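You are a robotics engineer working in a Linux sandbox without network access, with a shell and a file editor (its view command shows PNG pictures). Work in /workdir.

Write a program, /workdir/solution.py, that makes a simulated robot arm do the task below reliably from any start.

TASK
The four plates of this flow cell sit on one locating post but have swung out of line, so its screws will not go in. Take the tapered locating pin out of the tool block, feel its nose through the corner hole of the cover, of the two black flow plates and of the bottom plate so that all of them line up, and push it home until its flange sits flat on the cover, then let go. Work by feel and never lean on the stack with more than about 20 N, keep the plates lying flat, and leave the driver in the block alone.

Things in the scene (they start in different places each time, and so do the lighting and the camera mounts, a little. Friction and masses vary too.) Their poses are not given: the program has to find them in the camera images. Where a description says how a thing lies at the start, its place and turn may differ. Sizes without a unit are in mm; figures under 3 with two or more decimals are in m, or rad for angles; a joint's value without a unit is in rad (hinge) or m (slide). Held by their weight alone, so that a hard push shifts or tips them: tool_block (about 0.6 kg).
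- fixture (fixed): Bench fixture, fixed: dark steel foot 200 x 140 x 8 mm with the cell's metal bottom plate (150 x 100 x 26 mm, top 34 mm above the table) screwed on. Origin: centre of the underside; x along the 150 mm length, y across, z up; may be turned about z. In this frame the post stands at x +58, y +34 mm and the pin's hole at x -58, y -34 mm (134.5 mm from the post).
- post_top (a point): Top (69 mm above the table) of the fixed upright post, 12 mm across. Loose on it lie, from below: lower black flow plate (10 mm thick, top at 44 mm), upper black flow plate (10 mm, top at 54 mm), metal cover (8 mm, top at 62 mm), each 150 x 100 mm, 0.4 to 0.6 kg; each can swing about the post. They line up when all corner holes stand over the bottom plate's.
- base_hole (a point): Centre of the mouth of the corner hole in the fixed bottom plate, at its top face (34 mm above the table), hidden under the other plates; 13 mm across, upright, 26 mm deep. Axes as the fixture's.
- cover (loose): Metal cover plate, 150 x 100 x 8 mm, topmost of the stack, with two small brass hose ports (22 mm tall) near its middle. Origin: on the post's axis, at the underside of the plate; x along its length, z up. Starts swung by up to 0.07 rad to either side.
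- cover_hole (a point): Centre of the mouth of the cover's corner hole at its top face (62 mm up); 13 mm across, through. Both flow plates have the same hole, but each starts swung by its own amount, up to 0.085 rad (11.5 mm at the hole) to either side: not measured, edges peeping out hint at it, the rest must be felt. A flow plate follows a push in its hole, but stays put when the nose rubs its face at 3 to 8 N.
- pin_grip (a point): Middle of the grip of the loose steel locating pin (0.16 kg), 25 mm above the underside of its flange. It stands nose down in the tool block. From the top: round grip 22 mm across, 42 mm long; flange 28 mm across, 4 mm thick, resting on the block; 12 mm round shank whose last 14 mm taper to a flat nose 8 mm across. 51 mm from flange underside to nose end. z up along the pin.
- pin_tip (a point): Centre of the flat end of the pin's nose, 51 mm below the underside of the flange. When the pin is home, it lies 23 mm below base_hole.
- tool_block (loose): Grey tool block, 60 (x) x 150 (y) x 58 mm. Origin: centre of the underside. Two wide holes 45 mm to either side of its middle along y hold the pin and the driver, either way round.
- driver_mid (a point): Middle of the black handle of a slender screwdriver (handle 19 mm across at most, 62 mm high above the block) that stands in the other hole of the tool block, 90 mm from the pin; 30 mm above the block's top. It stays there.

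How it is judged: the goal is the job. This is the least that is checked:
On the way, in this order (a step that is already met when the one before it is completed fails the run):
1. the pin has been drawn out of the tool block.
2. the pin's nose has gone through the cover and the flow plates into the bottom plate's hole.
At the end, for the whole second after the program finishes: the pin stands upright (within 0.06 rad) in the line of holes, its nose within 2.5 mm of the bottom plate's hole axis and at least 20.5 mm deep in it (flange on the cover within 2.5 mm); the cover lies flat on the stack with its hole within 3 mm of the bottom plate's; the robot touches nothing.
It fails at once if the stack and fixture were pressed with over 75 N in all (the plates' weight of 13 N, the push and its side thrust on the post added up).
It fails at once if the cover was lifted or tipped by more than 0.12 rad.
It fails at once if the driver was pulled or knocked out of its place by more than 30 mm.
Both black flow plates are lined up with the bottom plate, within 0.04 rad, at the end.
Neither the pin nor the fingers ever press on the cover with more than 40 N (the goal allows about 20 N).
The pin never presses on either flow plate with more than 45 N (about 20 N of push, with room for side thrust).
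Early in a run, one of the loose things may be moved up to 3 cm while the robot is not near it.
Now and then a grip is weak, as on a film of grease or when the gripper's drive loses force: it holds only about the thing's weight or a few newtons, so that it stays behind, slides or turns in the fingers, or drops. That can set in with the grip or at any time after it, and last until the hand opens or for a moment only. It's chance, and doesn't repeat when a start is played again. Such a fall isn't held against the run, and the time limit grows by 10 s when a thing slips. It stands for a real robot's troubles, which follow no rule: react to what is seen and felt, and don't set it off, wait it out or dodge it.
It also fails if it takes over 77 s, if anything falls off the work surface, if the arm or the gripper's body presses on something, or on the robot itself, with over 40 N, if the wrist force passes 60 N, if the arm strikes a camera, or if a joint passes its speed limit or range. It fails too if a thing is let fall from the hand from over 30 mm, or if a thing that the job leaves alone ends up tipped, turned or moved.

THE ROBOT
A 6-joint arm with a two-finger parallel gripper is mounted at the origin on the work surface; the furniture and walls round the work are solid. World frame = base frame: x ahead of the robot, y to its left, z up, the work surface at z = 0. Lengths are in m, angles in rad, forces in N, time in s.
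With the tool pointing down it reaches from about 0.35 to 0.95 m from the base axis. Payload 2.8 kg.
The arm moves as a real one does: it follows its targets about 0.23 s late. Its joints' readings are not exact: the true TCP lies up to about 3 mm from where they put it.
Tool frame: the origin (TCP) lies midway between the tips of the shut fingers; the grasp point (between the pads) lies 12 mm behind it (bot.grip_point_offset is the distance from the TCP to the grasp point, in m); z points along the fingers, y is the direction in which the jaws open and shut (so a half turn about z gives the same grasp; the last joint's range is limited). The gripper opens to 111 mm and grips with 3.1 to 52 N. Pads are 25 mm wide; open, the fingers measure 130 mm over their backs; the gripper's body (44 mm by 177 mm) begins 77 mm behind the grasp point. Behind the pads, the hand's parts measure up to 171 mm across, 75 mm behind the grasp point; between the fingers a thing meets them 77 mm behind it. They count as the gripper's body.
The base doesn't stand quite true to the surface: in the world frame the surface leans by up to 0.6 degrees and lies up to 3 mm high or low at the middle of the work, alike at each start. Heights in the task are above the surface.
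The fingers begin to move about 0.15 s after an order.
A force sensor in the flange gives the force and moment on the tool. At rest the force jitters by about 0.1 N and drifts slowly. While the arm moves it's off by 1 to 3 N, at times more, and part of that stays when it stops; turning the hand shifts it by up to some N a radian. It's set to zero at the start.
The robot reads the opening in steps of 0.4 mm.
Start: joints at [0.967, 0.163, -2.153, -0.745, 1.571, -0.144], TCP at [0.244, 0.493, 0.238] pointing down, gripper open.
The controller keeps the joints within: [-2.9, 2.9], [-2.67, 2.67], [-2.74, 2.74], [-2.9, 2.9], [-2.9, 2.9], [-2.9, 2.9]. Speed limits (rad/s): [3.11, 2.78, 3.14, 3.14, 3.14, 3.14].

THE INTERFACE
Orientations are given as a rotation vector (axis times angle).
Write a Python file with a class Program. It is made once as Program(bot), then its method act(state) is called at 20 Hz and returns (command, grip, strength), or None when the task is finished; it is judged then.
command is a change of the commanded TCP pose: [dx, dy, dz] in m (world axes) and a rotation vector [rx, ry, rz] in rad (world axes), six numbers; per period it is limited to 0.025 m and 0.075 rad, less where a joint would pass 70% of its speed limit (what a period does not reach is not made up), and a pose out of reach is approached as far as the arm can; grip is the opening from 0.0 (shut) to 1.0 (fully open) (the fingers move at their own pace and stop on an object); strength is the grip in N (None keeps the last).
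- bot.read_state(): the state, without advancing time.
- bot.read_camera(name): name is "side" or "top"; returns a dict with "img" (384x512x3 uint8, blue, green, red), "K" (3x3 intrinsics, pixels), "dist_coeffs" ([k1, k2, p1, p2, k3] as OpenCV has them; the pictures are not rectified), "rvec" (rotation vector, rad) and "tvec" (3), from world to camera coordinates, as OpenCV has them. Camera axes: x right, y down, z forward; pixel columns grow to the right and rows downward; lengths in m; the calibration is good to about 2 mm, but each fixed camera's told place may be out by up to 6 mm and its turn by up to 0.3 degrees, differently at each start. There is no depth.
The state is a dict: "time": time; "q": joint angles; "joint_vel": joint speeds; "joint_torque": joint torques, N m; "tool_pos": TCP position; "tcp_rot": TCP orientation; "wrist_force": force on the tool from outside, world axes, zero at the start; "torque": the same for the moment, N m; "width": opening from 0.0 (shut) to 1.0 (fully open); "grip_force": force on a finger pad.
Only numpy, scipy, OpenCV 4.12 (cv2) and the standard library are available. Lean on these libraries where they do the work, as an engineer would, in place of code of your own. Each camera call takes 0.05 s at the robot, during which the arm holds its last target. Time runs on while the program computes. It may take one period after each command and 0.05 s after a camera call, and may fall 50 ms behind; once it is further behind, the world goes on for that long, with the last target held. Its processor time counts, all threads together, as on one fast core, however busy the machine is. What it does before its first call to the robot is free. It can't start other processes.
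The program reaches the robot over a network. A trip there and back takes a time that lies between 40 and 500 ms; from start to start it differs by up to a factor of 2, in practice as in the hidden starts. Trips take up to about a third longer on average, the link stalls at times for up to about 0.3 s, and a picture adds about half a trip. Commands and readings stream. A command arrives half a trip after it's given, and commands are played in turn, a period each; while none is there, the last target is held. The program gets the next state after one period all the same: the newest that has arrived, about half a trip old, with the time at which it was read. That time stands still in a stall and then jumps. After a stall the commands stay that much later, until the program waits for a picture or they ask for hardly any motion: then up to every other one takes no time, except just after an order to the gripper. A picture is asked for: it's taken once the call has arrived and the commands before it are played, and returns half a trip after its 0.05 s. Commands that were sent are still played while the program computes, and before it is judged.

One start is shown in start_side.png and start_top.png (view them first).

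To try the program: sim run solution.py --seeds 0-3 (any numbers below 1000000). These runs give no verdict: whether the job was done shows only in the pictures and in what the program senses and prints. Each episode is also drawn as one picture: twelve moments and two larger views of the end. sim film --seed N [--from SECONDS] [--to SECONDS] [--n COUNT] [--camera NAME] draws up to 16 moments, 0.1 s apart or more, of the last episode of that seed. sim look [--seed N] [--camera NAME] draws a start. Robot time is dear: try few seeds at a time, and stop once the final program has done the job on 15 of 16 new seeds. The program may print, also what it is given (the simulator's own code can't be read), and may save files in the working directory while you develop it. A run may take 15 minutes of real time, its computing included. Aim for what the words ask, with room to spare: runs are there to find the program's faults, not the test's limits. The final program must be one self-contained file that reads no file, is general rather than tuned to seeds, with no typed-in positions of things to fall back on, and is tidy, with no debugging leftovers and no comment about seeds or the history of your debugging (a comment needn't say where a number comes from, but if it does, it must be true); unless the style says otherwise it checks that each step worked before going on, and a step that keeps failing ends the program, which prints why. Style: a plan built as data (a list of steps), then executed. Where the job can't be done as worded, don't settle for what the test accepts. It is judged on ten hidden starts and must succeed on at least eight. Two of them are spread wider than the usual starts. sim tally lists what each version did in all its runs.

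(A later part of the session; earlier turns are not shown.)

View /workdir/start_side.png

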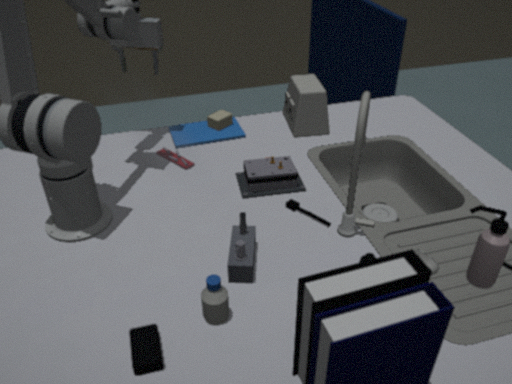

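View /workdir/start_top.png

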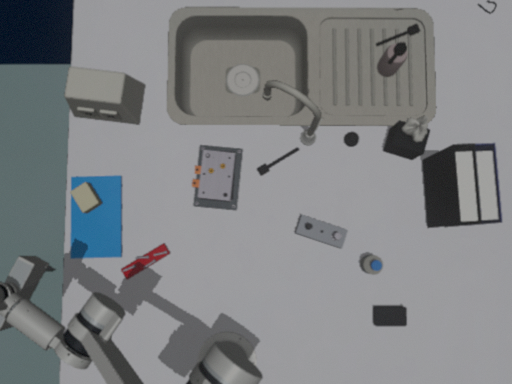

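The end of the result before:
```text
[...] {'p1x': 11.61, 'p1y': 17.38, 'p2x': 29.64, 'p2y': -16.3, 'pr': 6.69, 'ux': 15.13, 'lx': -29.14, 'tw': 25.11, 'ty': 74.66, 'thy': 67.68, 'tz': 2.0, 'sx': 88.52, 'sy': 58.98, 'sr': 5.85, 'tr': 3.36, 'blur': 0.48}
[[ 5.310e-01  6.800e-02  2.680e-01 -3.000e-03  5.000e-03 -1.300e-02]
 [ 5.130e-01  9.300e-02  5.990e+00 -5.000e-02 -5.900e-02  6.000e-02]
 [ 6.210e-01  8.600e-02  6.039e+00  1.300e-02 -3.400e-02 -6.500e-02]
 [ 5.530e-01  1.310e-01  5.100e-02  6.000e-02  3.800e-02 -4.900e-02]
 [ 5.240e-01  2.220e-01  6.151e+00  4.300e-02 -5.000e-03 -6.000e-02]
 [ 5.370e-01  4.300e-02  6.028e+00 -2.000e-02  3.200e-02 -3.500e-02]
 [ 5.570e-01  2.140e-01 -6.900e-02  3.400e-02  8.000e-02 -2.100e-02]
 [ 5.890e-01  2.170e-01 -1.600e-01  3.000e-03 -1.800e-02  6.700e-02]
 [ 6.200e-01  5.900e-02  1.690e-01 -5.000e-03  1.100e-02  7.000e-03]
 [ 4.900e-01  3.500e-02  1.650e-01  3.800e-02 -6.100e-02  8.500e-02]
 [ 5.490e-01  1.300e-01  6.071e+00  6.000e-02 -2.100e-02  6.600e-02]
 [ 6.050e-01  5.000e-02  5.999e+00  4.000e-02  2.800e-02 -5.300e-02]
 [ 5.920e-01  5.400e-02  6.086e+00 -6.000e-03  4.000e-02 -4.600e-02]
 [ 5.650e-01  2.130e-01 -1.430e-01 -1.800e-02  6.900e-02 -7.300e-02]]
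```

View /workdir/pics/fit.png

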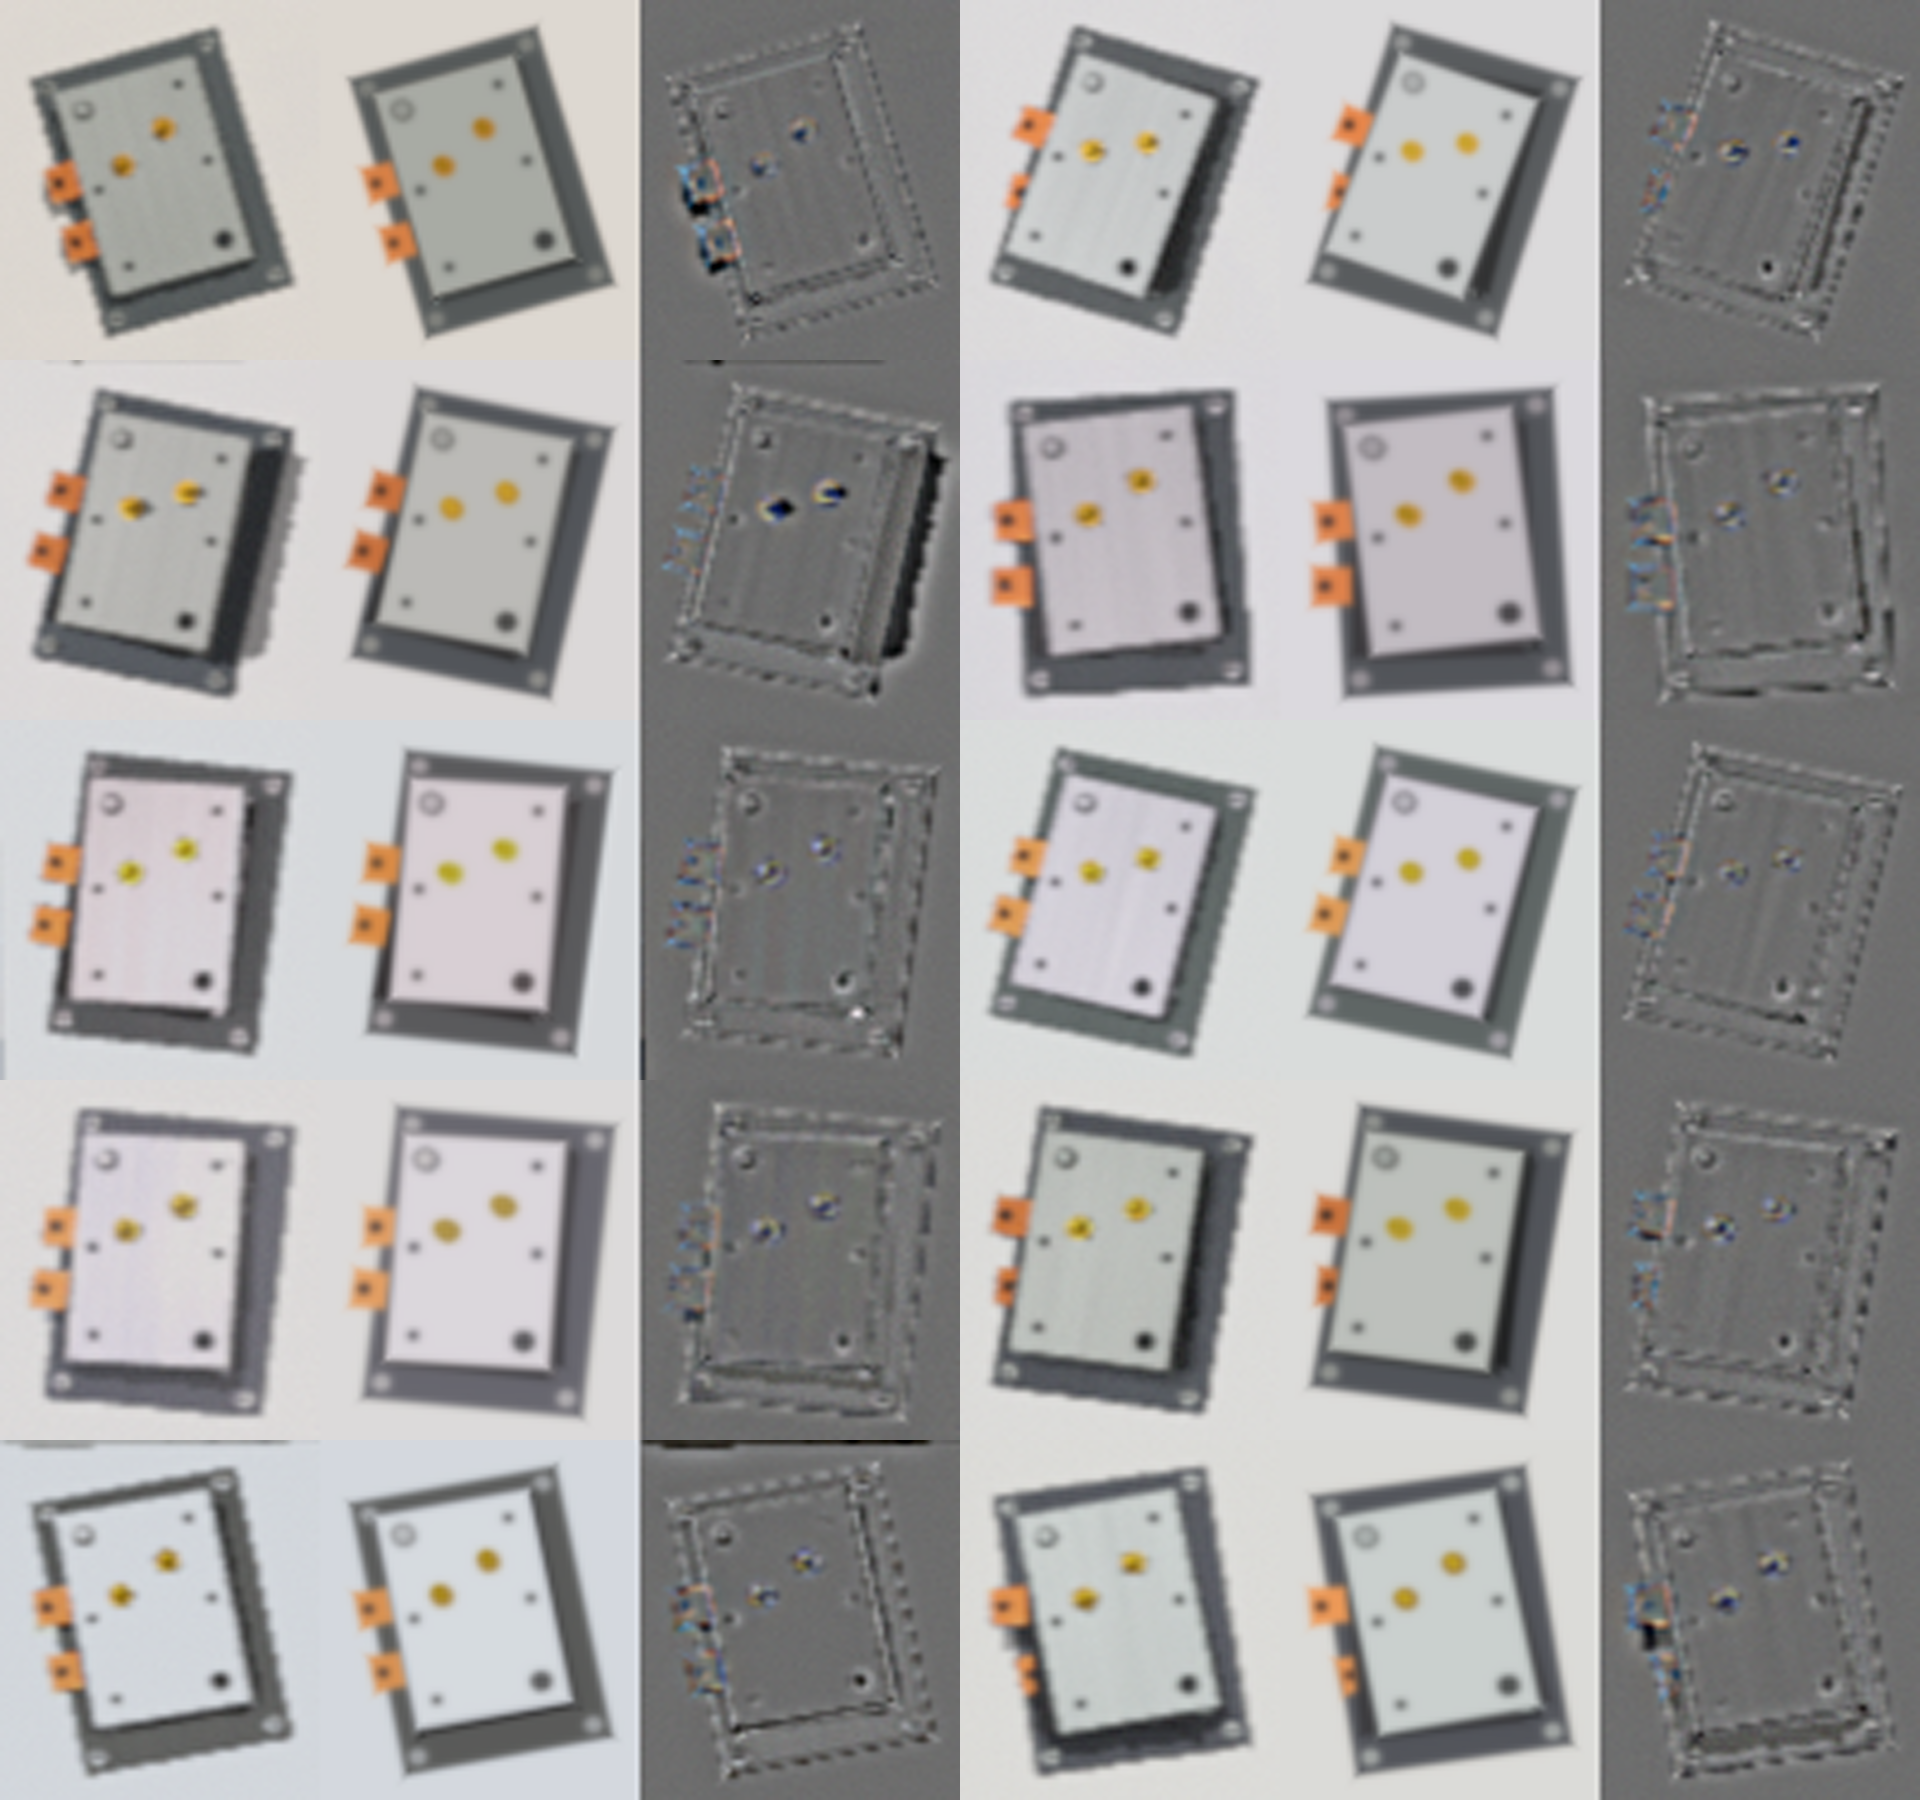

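```bash
cd /workdir; cat > dev/e1.py <<'E'
import numpy as np, pickle, cv2
from scipy.spatial.transform import Rotation as Ro
def down(a):  # jaws along heading a
    y=np.array([np.cos(a),np.sin(a),0]);z=np.array([0,0,-1.]);return Ro.from_matrix(np.column_stack([np.cross(y,z),y,z]))
class Program:
    def __init__(s,bot):
        s.P,s.B=pickle.load(open('/workdir/data/res2.pkl','rb'))[1]
        s.bot=bot; s.st=bot.read_state(); s.p=s.st['tool_pos'].copy(); s.R=Ro.from_rotvec(s.st['tcp_rot']); s.g=1.; s.log=[]; s.pics=[]; s.gen=s.run(); s.tag=''
    def act(s,st):
        s.st=st
        try: p,R=next(s.gen)
        except StopIteration:
            pickle.dump((s.log,s.pics),open('/workdir/data/e1.pkl','wb')); return None
        c=np.r_[p-s.p,(R*s.R.inv()).as_rotvec()]; s.p=np.array(p); s.R=R; s.log.append((s.tag,s.p,st))
        return c,s.g,20
    def move(s,p,R,T,wait=10):
        p0,R0=s.p,s.R; n=int(T*20); rv=(R*R0.inv()).as_rotvec()
        for i in range(1,n+1):
            u=i/n;u=u*u*(3-2*u); yield p0+(np.array(p)-p0)*u,Ro.from_rotvec(rv*u)*R0
        for i in range(wait): yield s.p,s.R
    def snap(s): s.pics.append((s.st,s.bot.read_camera('side'),s.bot.read_camera('top')))
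    def run(s):
        s.snap(); s.g=.5; s.tag='go'
        yield from s.move([.42,-.02,.2],down(-.1),2.5,15); s.snap()
        yield from s.move([.42,-.08,.13],down(-.1),1,15); s.snap(); s.g=0;s.tag='close'
        yield from s.move([.42,-.08,.13],down(-.1),1,15); s.snap();s.g=.5;s.tag='turn'
        yield from s.move([.42,-.08,.13],down(-1.7),2,15); s.snap(); s.g=0
        yield from s.move([.475,.1,.1],down(-1.2),2,15); s.snap()
        yield from s.move([.475,.1,.075],down(-1.2),1,15); s.tag='touch'
        f0=s.st['wrist_force'][2]
        while s.st['wrist_force'][2]-f0<6 and s.p[2]>.05: yield s.p-[0,0,.00015],s.R
        s.tag='hold'
        yield from s.move(s.p,s.R,1); s.snap(); s.tag='rub'
        yield from s.move(s.p+[0,-.01,0],s.R,1.5); s.tag='up'
        yield from s.move(s.p+[0,0,.003],s.R,.05,20)
        yield from s.move(s.p+[0,0,.03],s.R,.5,20)
E
sim run dev/e1.py --seeds 1; cat > dev/l1.py <<'E'
import pickle,numpy as np,cv2
np.set_printoptions(suppress=True,linewidth=200)
log,pics=pickle.load(open('data/e1.pkl','rb'))
for i,(tag,p,st) in enumerate(log):
    if i%5==0 or tag in('hold','up') and i%2==0 or (tag=='touch' and st['tool_pos'][2]<.066 and i%2==0): print(tag,round(st['time'],2),(p*1e3).round(2),((st['tool_pos']-p)*1e3).round(2),st['wrist_force'].round(1),st['torque'].round(3),round(st['width']*111,1))
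cv2.imwrite('pics/e1.png',np.vstack([np.hstack([cv2.resize(p[1]['img'][60:280,130:350],None,fx=3,fy=3,interpolation=cv2.INTER_CUBIC) for p in pics[k:k+3]]) for k in(1,4)]+[np.hstack([cv2.resize(p[2]['img'][110:330,130:350],None,fx=3,fy=3,interpolation=cv2.INTER_CUBIC) for p in pics[2:7:2]])]))
E
python3 dev/l1.py
```

View /workdir/pics/e1.png

```text
seed 1: ran (28.52 s, 0.12 s of it while the program computed)
  peaks (forces smoothed over 0.04 s; joint_speed as a share of its limit): {'wrist_N': 14.25, 'joint_speed': 0.37}
seed 1 drawn, picture: /workdir/pics/film_15_1.png
1 run
go 0.0 [244.02 491.9  237.79] [-0.21  0.61  0.04] [0. 0. 0.] [0.008 0.006 0.003] 111.0
go 0.46 [250.82 472.13 236.33] [-7.   20.37  1.51] [-0.3 -0.2 -0.1] [ 0.005 -0.    -0.009] 107.8
go 0.71 [265.64 429.   233.15] [-17.44  48.31   2.18] [-0.5  1.  -1.9] [0.028 0.013 0.012] 78.2
go 0.96 [286.39 368.65 228.69] [-23.96  70.88   5.67] [ 1.4  0.7 -1.3] [ 0.01   0.002 -0.002] 55.9
go 1.21 [310.94 297.23 223.42] [-28.82  86.58   7.03] [ 0.6  1.4 -1.5] [0.026 0.007 0.   ] 55.5
go 1.46 [337.19 220.88 217.78] [-30.95  94.68   8.07] [ 1.4  3.3 -1.5] [0.008 0.014 0.011] 55.5
go 1.71 [363.01 145.77 212.24] [-30.57  95.13   8.43] [-0.2  0.6 -1.1] [ 0.006 -0.005 -0.005] 55.5
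go 1.96 [386.3   78.04 207.24] [-27.84  87.85   8.09] [ 1.2  2.  -0.4] [ 0.003 -0.013  0.014] 55.5
go 2.21 [404.93  23.84 203.24] [-22.19  72.66  10.36] [ 3.2  3.9 -0.4] [-0.006 -0.01  -0.009] 55.5
go 2.46 [416.8  -10.68 200.69] [-19.97  49.82   3.96] [ 1.1  1.4 -0.7] [-0.023  0.006 -0.002] 55.5
go 2.71 [420. -20. 200.] [-10.16  19.66   1.62] [1.9 1.1 0.5] [-0.003 -0.015  0.004] 55.5
go 2.96 [420. -20. 200.] [-2.5   3.09  0.84] [0.5 1.8 0.2] [-0.001 -0.017 -0.006] 55.5
go 3.21 [420. -20. 200.] [-0.4   0.93  0.68] [ 2.2  2.3 -0.6] [ 0.013 -0.013 -0.02 ] 55.5
go 3.46 [420.   -20.43 199.49] [0.1  1.03 1.16] [1.3 2.2 0.4] [ 0.005  0.004 -0.004] 55.5
go 3.94 [420.   -32.96 184.88] [ 0.99 12.63 15.89] [ 1.3  2.5 -0.6] [ 0.032 -0.009 -0.014] 55.5
go 4.19 [420.   -54.48 159.77] [ 4.04 23.83 32.43] [ 1.2  1.4 -0.1] [ 0.026  0.001 -0.024] 55.5
go 4.44 [420.   -73.76 137.28] [ 3.89 23.78 31.47] [1.8 1.6 0.9] [ 0.013 -0.006 -0.017] 55.5
go 4.69 [420. -80. 130.] [ 3.24 10.37 14.51] [ 2.7  1.  -0.8] [ 0.002 -0.005 -0.005] 55.5
go 4.94 [420. -80. 130.] [1.35 1.39 2.08] [2.  1.7 0. ] [ 0.    -0.002 -0.025] 55.5
go 5.19 [420. -80. 130.] [1.1  0.4  1.94] [1.8 2.2 1. ] [ 0.023 -0.023 -0.012] 55.5
close 5.44 [420. -80. 130.] [0.5  0.42 0.94] [1.9 2.1 0.9] [ 0.017 -0.012 -0.01 ] 55.5
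close 5.92 [420. -80. 130.] [0.29 0.4  0.65] [1.5 1.8 0.6] [ 0.013 -0.011 -0.01 ] 52.3
close 6.17 [420. -80. 130.] [0.27 0.4  0.62] [1.3 1.9 0.6] [ 0.013 -0.027 -0.001] 22.8
close 6.42 [420. -80. 130.] [0.27 0.41 0.62] [1.4 2.  0.7] [ 0.012 -0.019 -0.009] 0.4
close 6.67 [420. -80. 130.] [0.28 0.41 0.63] [1.3 2.1 1.1] [ 0.019 -0.003 -0.01 ] 0.4
close 6.92 [420. -80. 130.] [0.27 0.41 0.62] [1.3 2.2 0.7] [ 0.018 -0.015 -0.013] 0.4
close 7.17 [420. -80. 130.] [0.28 0.41 0.62] [1.4 2.  0.7] [ 0.015 -0.005 -0.02 ] 0.4
turn 7.42 [420. -80. 130.] [0.27 0.41 0.62] [1.2 2.  0.6] [ 0.013 -0.013 -0.007] 0.4
turn 7.89 [420. -80. 130.] [0.27 0.4  0.62] [1.5 2.  0.6] [ 0.015  0.    -0.012] 4.0
turn 8.14 [420. -80. 130.] [0.26 0.41 0.61] [2.1 2.3 0.9] [ 0.011 -0.002 -0.003] 33.1
turn 8.39 [420. -80. 130.] [0.27 0.4  0.62] [0.7 0.9 0.4] [ 0.006 -0.002  0.013] 55.1
turn 8.64 [420. -80. 130.] [0.67 0.25 1.03] [-1.3 -0.1 -0.1] [0.001 0.01  0.009] 55.5
turn 8.89 [420. -80. 130.] [0.87 0.17 1.23] [-3.  -1.4 -0.7] [-0.006  0.011  0.008] 55.5
turn 9.14 [420. -80. 130.] [1.02 0.11 1.38] [-4.2 -0.4  0.9] [-0.014  0.012  0.   ] 55.5
turn 9.39 [420. -80. 130.] [0.37 0.37 0.82] [-6.3 -0.6 -1.1] [-0.003  0.036 -0.024] 55.5
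turn 9.64 [420. -80. 130.] [0.24 0.41 0.52] [-6.9 -0.5 -0. ] [-0.005  0.033 -0.044] 55.5
turn 9.89 [420. -80. 130.] [0.24 0.42 0.51] [-7.4 -0.1 -0.3] [ 0.005  0.038 -0.055] 55.5
turn 10.14 [420. -80. 130.] [0.16 0.22 0.52] [-7.1 -0.3  0. ] [-0.009  0.037 -0.051] 55.5
turn 10.39 [420.1  -79.67 129.94] [-0.01 -0.28  0.57] [-7.1 -0.2 -0.2] [-0.008  0.046 -0.038] 55.5
turn 10.87 [423.34 -69.06 128.18] [ -2.88 -11.04   2.71] [-6.8  0.4 -0.1] [ 0.004  0.037 -0.04 ] 52.3
turn 11.12 [430.19 -46.65 124.44] [ -8.41 -25.67   4.37] [-6.8 -0.4  0. ] [-0.012  0.053 -0.043] 22.8
turn 11.37 [439.36 -16.64 119.44] [-13.4  -34.11   4.75] [-5.9  0.2  1.3] [-0.024  0.038 -0.034] 0.4
turn 11.62 [449.56  16.74 113.88] [-12.6  -39.92   6.92] [-8.3 -1.4 -0.5] [-0.011  0.029 -0.042] 0.4
turn 11.87 [459.5   49.29 108.45] [-12.44 -40.1    6.99] [-6.9 -0.7  0.9] [-0.016  0.041 -0.041] 0.4
turn 12.12 [467.9   76.76 103.87] [-10.83 -34.96   6.13] [-4.4  0.1 -1. ] [-0.005  0.037 -0.006] 0.4
turn 12.37 [473.46  94.96 100.84] [ -6.98 -24.68   4.98] [-5.3 -1.4 -0.6] [ 0.008  0.029 -0.012] 0.4
turn 12.62 [475. 100. 100.] [-1.47 -9.38  3.31] [-3.9 -0.5  0.8] [-0.002  0.027 -0.008] 0.4
turn 12.87 [475. 100. 100.] [ 0.31 -1.06  1.32] [-3.9 -0.9 -0.3] [ 0.006  0.021 -0.021] 0.4
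turn 13.12 [475. 100. 100.] [ 0.45 -0.01  0.98] [-3.9 -1.2  0.1] [-0.009  0.016 -0.018] 0.4
turn 13.37 [475.   100.    99.82] [0.31 0.2  0.89] [-3.7 -1.1  0.5] [-0.007  0.014 -0.008] 0.4
turn 13.85 [475.  100.   94.6] [0.13 0.29 5.7 ] [-3.8 -0.6 -0.2] [-0.006  0.016 -0.012] 0.4
turn 14.1 [475.   100.    85.63] [-0.01  0.29 10.23] [-4.4 -0.6  0.6] [-0.012  0.009 -0.001] 0.4
turn 14.35 [475.  100.   77.6] [ 1.95  0.37 11.17] [-4.5 -1.2  0.6] [-0.007  0.025 -0.018] 0.4
turn 14.6 [475. 100.  75.] [1.42 0.35 5.36] [-3.4 -0.1 -0.4] [0.006 0.029 0.003] 0.4
turn 14.85 [475. 100.  75.] [0.44 0.31 1.14] [-4.2 -0.5  0.5] [ 0.002  0.021 -0.008] 0.4
turn 15.1 [475. 100.  75.] [0.5  0.31 1.03] [-4.3 -1.2  0.5] [ 0.01   0.031 -0.014] 0.4
touch 15.35 [475.   100.    74.85] [0.33 0.31 0.88] [-4.1 -0.9  0.2] [-0.011  0.02   0.   ] 0.4
touch 15.6 [475.  100.   74.1] [0.3  0.3  1.49] [-4.3 -1.2 -0.1] [-0.006  0.019 -0.024] 0.4
touch 15.85 [475.   100.    73.35] [0.25 0.29 1.51] [-4.6 -0.7  0.1] [-0.006  0.029  0.001] 0.4
touch 16.1 [475.  100.   72.6] [0.23 0.47 1.52] [-4.9 -1.3  0.3] [-0.005  0.026 -0.007] 0.4
touch 16.34 [475.   100.    71.85] [0.25 0.47 1.58] [-4.8 -1.1  0.3] [-0.002  0.037 -0.01 ] 0.4
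touch 16.6 [475.  100.   71.1] [0.24 0.48 1.54] [-4.8 -0.9  0.3] [-0.011  0.019 -0.013] 0.4
touch 16.85 [475.   100.    70.35] [0.25 0.48 1.55] [-4.9 -0.8  0.5] [-0.011  0.011 -0.014] 0.4
touch 17.1 [475.  100.   69.6] [0.23 0.47 1.54] [-4.8 -0.8  0.5] [-0.007  0.017 -0.007] 0.4
touch 17.35 [475.   100.    68.85] [0.24 0.46 1.55] [-4.5 -0.8 -0.2] [-0.005  0.031 -0.005] 0.4
touch 17.6 [475.  100.   68.1] [0.23 0.47 1.54] [-4.3 -0.7  0.6] [-0.001  0.018 -0.002] 0.4
touch 17.85 [475.   100.    67.35] [0.24 0.47 1.55] [-4.  -0.1  0.6] [ 0.006  0.014 -0.007] 0.4
touch 18.1 [475.  100.   66.6] [0.24 0.47 1.55] [-4.2 -0.4  0.4] [-0.005  0.015 -0.003] 0.4
touch 18.34 [475.   100.    65.85] [0.24 0.46 1.57] [-4.1 -0.9  0.8] [-0.013  0.001 -0.015] 0.4
touch 18.6 [475.  100.   65.1] [0.24 0.46 1.55] [-4.7 -1.   0.4] [-0.009  0.014 -0.02 ] 0.4
touch 18.85 [475.   100.    64.35] [0.24 0.47 1.55] [-3.7 -1.1  0.5] [-0.002  0.016 -0.019] 0.4
touch 18.95 [475.   100.    64.05] [0.25 0.29 1.55] [-3.8 -1.6  0.2] [-0.015  0.018 -0.024] 0.4
touch 19.05 [475.   100.    63.75] [0.24 0.29 1.54] [-4.  -1.4  0.2] [-0.013  0.016 -0.022] 0.4
touch 19.1 [475.  100.   63.6] [0.25 0.3  1.54] [-4.  -1.5  0.2] [-0.016  0.02  -0.016] 0.4
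touch 19.15 [475.   100.    63.45] [0.24 0.29 1.54] [-4.2 -2.   0.1] [-0.011  0.019 -0.02 ] 0.4
touch 19.25 [475.   100.    63.15] [0.24 0.3  1.54] [-3.9 -1.9  0.9] [-0.016  0.015 -0.018] 0.4
touch 19.35 [475.   100.    62.85] [0.25 0.29 1.55] [-3.8 -1.3  0.1] [-0.01   0.024 -0.02 ] 0.4
touch 19.45 [475.   100.    62.55] [0.24 0.29 1.54] [-3.7 -2.1  0.3] [-0.016  0.016 -0.025] 0.4
touch 19.55 [475.   100.    62.25] [0.23 0.29 1.54] [-3.8 -1.6  0. ] [-0.02   0.019 -0.024] 0.4
touch 19.6 [475.  100.   62.1] [0.23 0.29 1.54] [-3.9 -1.7  0.4] [-0.017  0.012 -0.014] 0.4
touch 19.65 [475.   100.    61.95] [0.23 0.3  1.54] [-4.1 -1.5  0.3] [-0.013  0.016 -0.011] 0.4
touch 19.74 [475.   100.    61.65] [0.23 0.29 1.57] [-4.5 -1.9  0.3] [-0.011  0.028 -0.023] 0.4
touch 19.85 [475.   100.    61.35] [0.22 0.29 1.54] [-4.3 -1.8  0. ] [-0.012  0.029 -0.024] 0.4
touch 19.95 [475.   100.    61.05] [0.22 0.29 1.53] [-4.3 -1.6  0.1] [-0.009  0.02  -0.021] 0.4
touch 20.05 [475.   100.    60.75] [0.21 0.29 1.53] [-4.6 -1.6 -0. ] [-0.02   0.034 -0.024] 0.4
touch 20.1 [475.  100.   60.6] [0.21 0.29 1.54] [-4.5 -1.5 -0.5] [-0.003  0.025 -0.019] 0.4
touch 20.15 [475.   100.    60.45] [0.21 0.29 1.54] [-4.6 -1.5 -0.1] [-0.012  0.026 -0.009] 0.4
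touch 20.25 [475.   100.    60.15] [0.21 0.28 1.53] [-4.3 -1.5 -0.1] [-0.005  0.026 -0.031] 0.4
touch 20.35 [475.   100.    59.85] [0.19 0.29 1.52] [-4.2 -1.4 -0.4] [-0.011  0.029 -0.013] 0.4
touch 20.45 [475.   100.    59.55] [0.18 0.29 1.52] [-3.9 -1.1 -0.7] [-0.006  0.031 -0.013] 0.4
touch 20.55 [475.   100.    59.25] [0.18 0.29 1.52] [-4.  -1.5 -0.1] [-0.016  0.024 -0.026] 0.4
touch 20.6 [475.  100.   59.1] [0.16 0.29 1.52] [-4.3 -1.4 -0. ] [-0.011  0.007 -0.026] 0.4
touch 20.65 [475.   100.    58.95] [0.17 0.29 1.52] [-4.  -1.8  0. ] [-0.008  0.015 -0.03 ] 0.4
touch 20.75 [475.   100.    58.65] [0.27 0.31 1.63] [-6.2 -1.5  4.3] [ 0.047  0.404 -0.035] 0.4
hold 20.85 [475.   100.    58.65] [0.46 0.32 1.59] [-7.4 -1.4  7.6] [ 0.061  0.636 -0.047] 0.4
hold 20.95 [475.   100.    58.65] [0.67 0.33 1.57] [-8.1 -1.3 10.3] [ 0.049  0.793 -0.05 ] 0.4
hold 21.05 [475.   100.    58.65] [0.8  0.34 1.55] [-8.3 -1.  12.3] [ 0.053  0.882 -0.063] 0.4
hold 21.09 [475.   100.    58.65] [0.83 0.34 1.54] [-8.4 -1.1 12.6] [ 0.055  0.902 -0.062] 0.4
hold 21.15 [475.   100.    58.65] [0.86 0.34 1.54] [-8.4 -1.2 12.4] [ 0.051  0.918 -0.067] 0.4
hold 21.25 [475.   100.    58.65] [0.88 0.34 1.54] [-8.2 -1.2 12.7] [ 0.055  0.944 -0.062] 0.4
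hold 21.35 [475.   100.    58.65] [0.89 0.34 1.54] [-8.7 -1.  12.8] [ 0.044  0.964 -0.061] 0.4
hold 21.45 [475.   100.    58.65] [0.9  0.34 1.54] [-8.8 -1.1 13.1] [ 0.04   0.984 -0.069] 0.4
hold 21.55 [475.   100.    58.65] [0.89 0.34 1.53] [-8.7 -0.9 13.2] [ 0.043  0.999 -0.063] 0.4
hold 21.59 [475.   100.    58.65] [0.89 0.34 1.54] [-8.6 -1.1 13.2] [ 0.053  1.    -0.061] 0.4
hold 21.65 [475.   100.    58.65] [0.9  0.34 1.54] [-8.9 -1.  13.1] [ 0.034  0.99  -0.067] 0.4
hold 21.75 [475.   100.    58.65] [0.89 0.34 1.53] [-8.7 -1.1 13.2] [ 0.059  0.998 -0.075] 0.4
hold 21.85 [475.   100.    58.65] [0.9  0.34 1.54] [-8.8 -1.1 13.1] [ 0.041  1.014 -0.064] 0.4
hold 21.95 [475.   100.    58.65] [0.9  0.35 1.54] [-8.7 -1.1 13. ] [ 0.05   1.    -0.072] 0.4
hold 22.05 [475.   100.    58.65] [0.9  0.34 1.54] [-8.7 -1.3 13.1] [ 0.032  1.003 -0.065] 0.4
hold 22.1 [475.   100.    58.65] [0.9  0.34 1.54] [-8.8 -1.1 13.2] [ 0.043  0.998 -0.066] 0.4
hold 22.15 [475.   100.    58.65] [0.89 0.35 1.54] [-8.9 -1.1 13.3] [ 0.043  1.002 -0.064] 0.4
hold 22.24 [475.   100.    58.65] [0.89 0.34 1.54] [-8.8 -1.2 13.2] [ 0.048  1.013 -0.075] 0.4
rub 22.58 [475.    99.87  58.65] [0.9  0.47 1.54] [-8.9 -1.3 13.2] [ 0.037  1.001 -0.066] 0.4
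rub 22.83 [475.    98.62  58.65] [0.89 1.72 1.53] [-8.8 -1.2 13.2] [ 0.044  1.007 -0.067] 0.4
rub 23.08 [475.    96.48  58.65] [0.89 3.86 1.54] [-9.3 -0.4 13.6] [ 0.035  1.105 -0.063] 0.4
rub 23.33 [475.    94.01  58.65] [0.83 6.33 1.62] [-3.4 -0.4  5.6] [ 0.1   -0.151 -0.036] 0.4
rub 23.58 [475.    91.75  58.65] [0.61 6.98 1.58] [-5.6  3.1  9.7] [0.638 0.26  0.021] 0.4
rub 23.83 [475.    90.28  58.65] [0.69 6.13 1.58] [-4.4  2.2 10. ] [0.638 0.227 0.031] 0.4
rub 24.08 [475.    90.    58.65] [0.74 4.76 1.58] [-5.   2.7  9.6] [0.675 0.24  0.019] 0.4
rub 24.33 [475.    90.    58.65] [0.76 4.15 1.58] [-5.4  3.1 10.4] [0.69  0.242 0.041] 0.4
up 24.58 [475.    90.    61.65] [ 0.75  4.12 -1.42] [-5.2  3.7 10.1] [0.767 0.229 0.041] 0.4
up 24.68 [475.    90.    61.65] [ 0.75  4.12 -1.42] [-5.3  3.6 10.4] [0.775 0.219 0.037] 0.4
up 24.78 [475.    90.    61.65] [ 0.76  4.11 -1.41] [-5.4  3.9 10.1] [0.768 0.227 0.043] 0.4
up 24.83 [475.    90.    61.65] [ 0.76  4.12 -1.42] [-5.5  3.7 10.2] [0.761 0.22  0.035] 0.4
up 24.88 [475.    90.    61.65] [ 0.76  4.11 -1.42] [-5.2  3.5  9.9] [0.767 0.205 0.026] 0.4
up 24.98 [475.    90.    61.65] [ 0.61  3.99 -1.36] [-2.2  0.1  3.6] [ 0.058 -0.389  0.037] 0.4
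up 25.08 [475.    90.    61.65] [ 0.12  3.03 -1.32] [-2.4  0.7  1.3] [ 0.133 -0.12   0.007] 0.4
up 25.18 [475.    90.    61.65] [-0.68  1.76 -0.99] [-3.8 -0.3  0.4] [-0.001  0.021 -0.012] 0.4
up 25.28 [475.    90.    61.65] [-0.34  0.95 -0.18] [-3.6 -0.2  0.4] [-0.004  0.018  0.005] 0.4
up 25.33 [475.    90.    61.65] [-0.22  0.71  0.07] [-3.9 -0.2  0.2] [-0.001  0.026  0.01 ] 0.4
up 25.38 [475.    90.    61.65] [-0.18  0.55  0.2 ] [-4.2 -0.3 -0.2] [-0.011  0.028  0.   ] 0.4
up 25.48 [475.    90.    61.65] [-0.14  0.37  0.32] [-4.1 -0.5 -0.3] [-0.009  0.03   0.002] 0.4
up 25.58 [475.    90.    62.49] [-0.14  0.3  -0.47] [-4.1 -0.1 -0.2] [-0.003  0.026 -0.001] 0.4
up 25.68 [475.    90.    68.13] [-0.15  0.28 -6.09] [-4.  -0.4 -0.1] [-0.006  0.025 -0.007] 0.4
up 25.78 [475.    90.    76.65] [ -0.33   0.26 -14.52] [-4.  -0.3 -0.2] [-0.001  0.018 -0.006] 0.4
up 25.83 [475.    90.    81.09] [ -0.59   0.26 -18.58] [-3.8 -0.2  0.1] [-0.002  0.019  0.012] 0.4
up 25.88 [475.    90.    85.17] [ -0.87   0.24 -21.62] [-4.2 -0.1 -1. ] [-0.005  0.027  0.007] 0.4
up 25.98 [475.    90.    90.81] [ -1.05   0.24 -22.22] [-4.1 -0.9 -0.4] [-0.003  0.021 -0.013] 0.4
up 26.08 [475.    90.    91.65] [ -0.77   0.24 -14.91] [-2.9 -0.8 -0.2] [-0.013  0.028 -0.019] 0.4
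up 26.18 [475.    90.    91.65] [-0.54  0.24 -6.67] [-3.8 -0.6 -0.6] [-0.019  0.038  0.003] 0.4
up 26.28 [475.    90.    91.65] [-0.63  0.25 -1.54] [-3.7 -1.5 -0.1] [-0.017  0.026 -0.02 ] 0.4
up 26.33 [475.    90.    91.65] [-0.95  0.23 -0.63] [-3.2 -0.8 -0.1] [-0.01   0.026 -0.006] 0.4
up 26.38 [475.    90.    91.65] [-1.42  0.22 -0.56] [-4.2 -0.9 -0.3] [-0.013  0.024 -0.011] 0.4
up 26.48 [475.    90.    91.65] [-1.18  0.23 -0.72] [-4.  -1.  -0.6] [-0.011  0.031 -0.004] 0.4
up 26.58 [475.    90.    91.65] [-0.82  0.25 -0.7 ] [-3.9 -1.2 -0.6] [ 0.001  0.023 -0.02 ] 0.4
up 26.68 [475.    90.    91.65] [-0.66  0.24 -0.69] [-4.  -1.4 -0.3] [-0.016  0.027 -0.02 ] 0.4
up 26.78 [475.    90.    91.65] [-0.27  0.25 -0.1 ] [-4.2 -1.3 -0. ] [-0.013  0.022 -0.011] 0.4
up 26.83 [475.    90.    91.65] [-0.08  0.25  0.22] [-4.5 -1.   0.1] [-0.015  0.015 -0.014] 0.4
up 26.88 [475.    90.    91.65] [0.07 0.25 0.45] [-4.1 -1.1 -0.2] [-0.011  0.026 -0.015] 0.4
up 26.98 [475.    90.    91.65] [0.17 0.26 0.6 ] [-4.2 -1.1 -0.4] [-0.02   0.036 -0.018] 0.4
```

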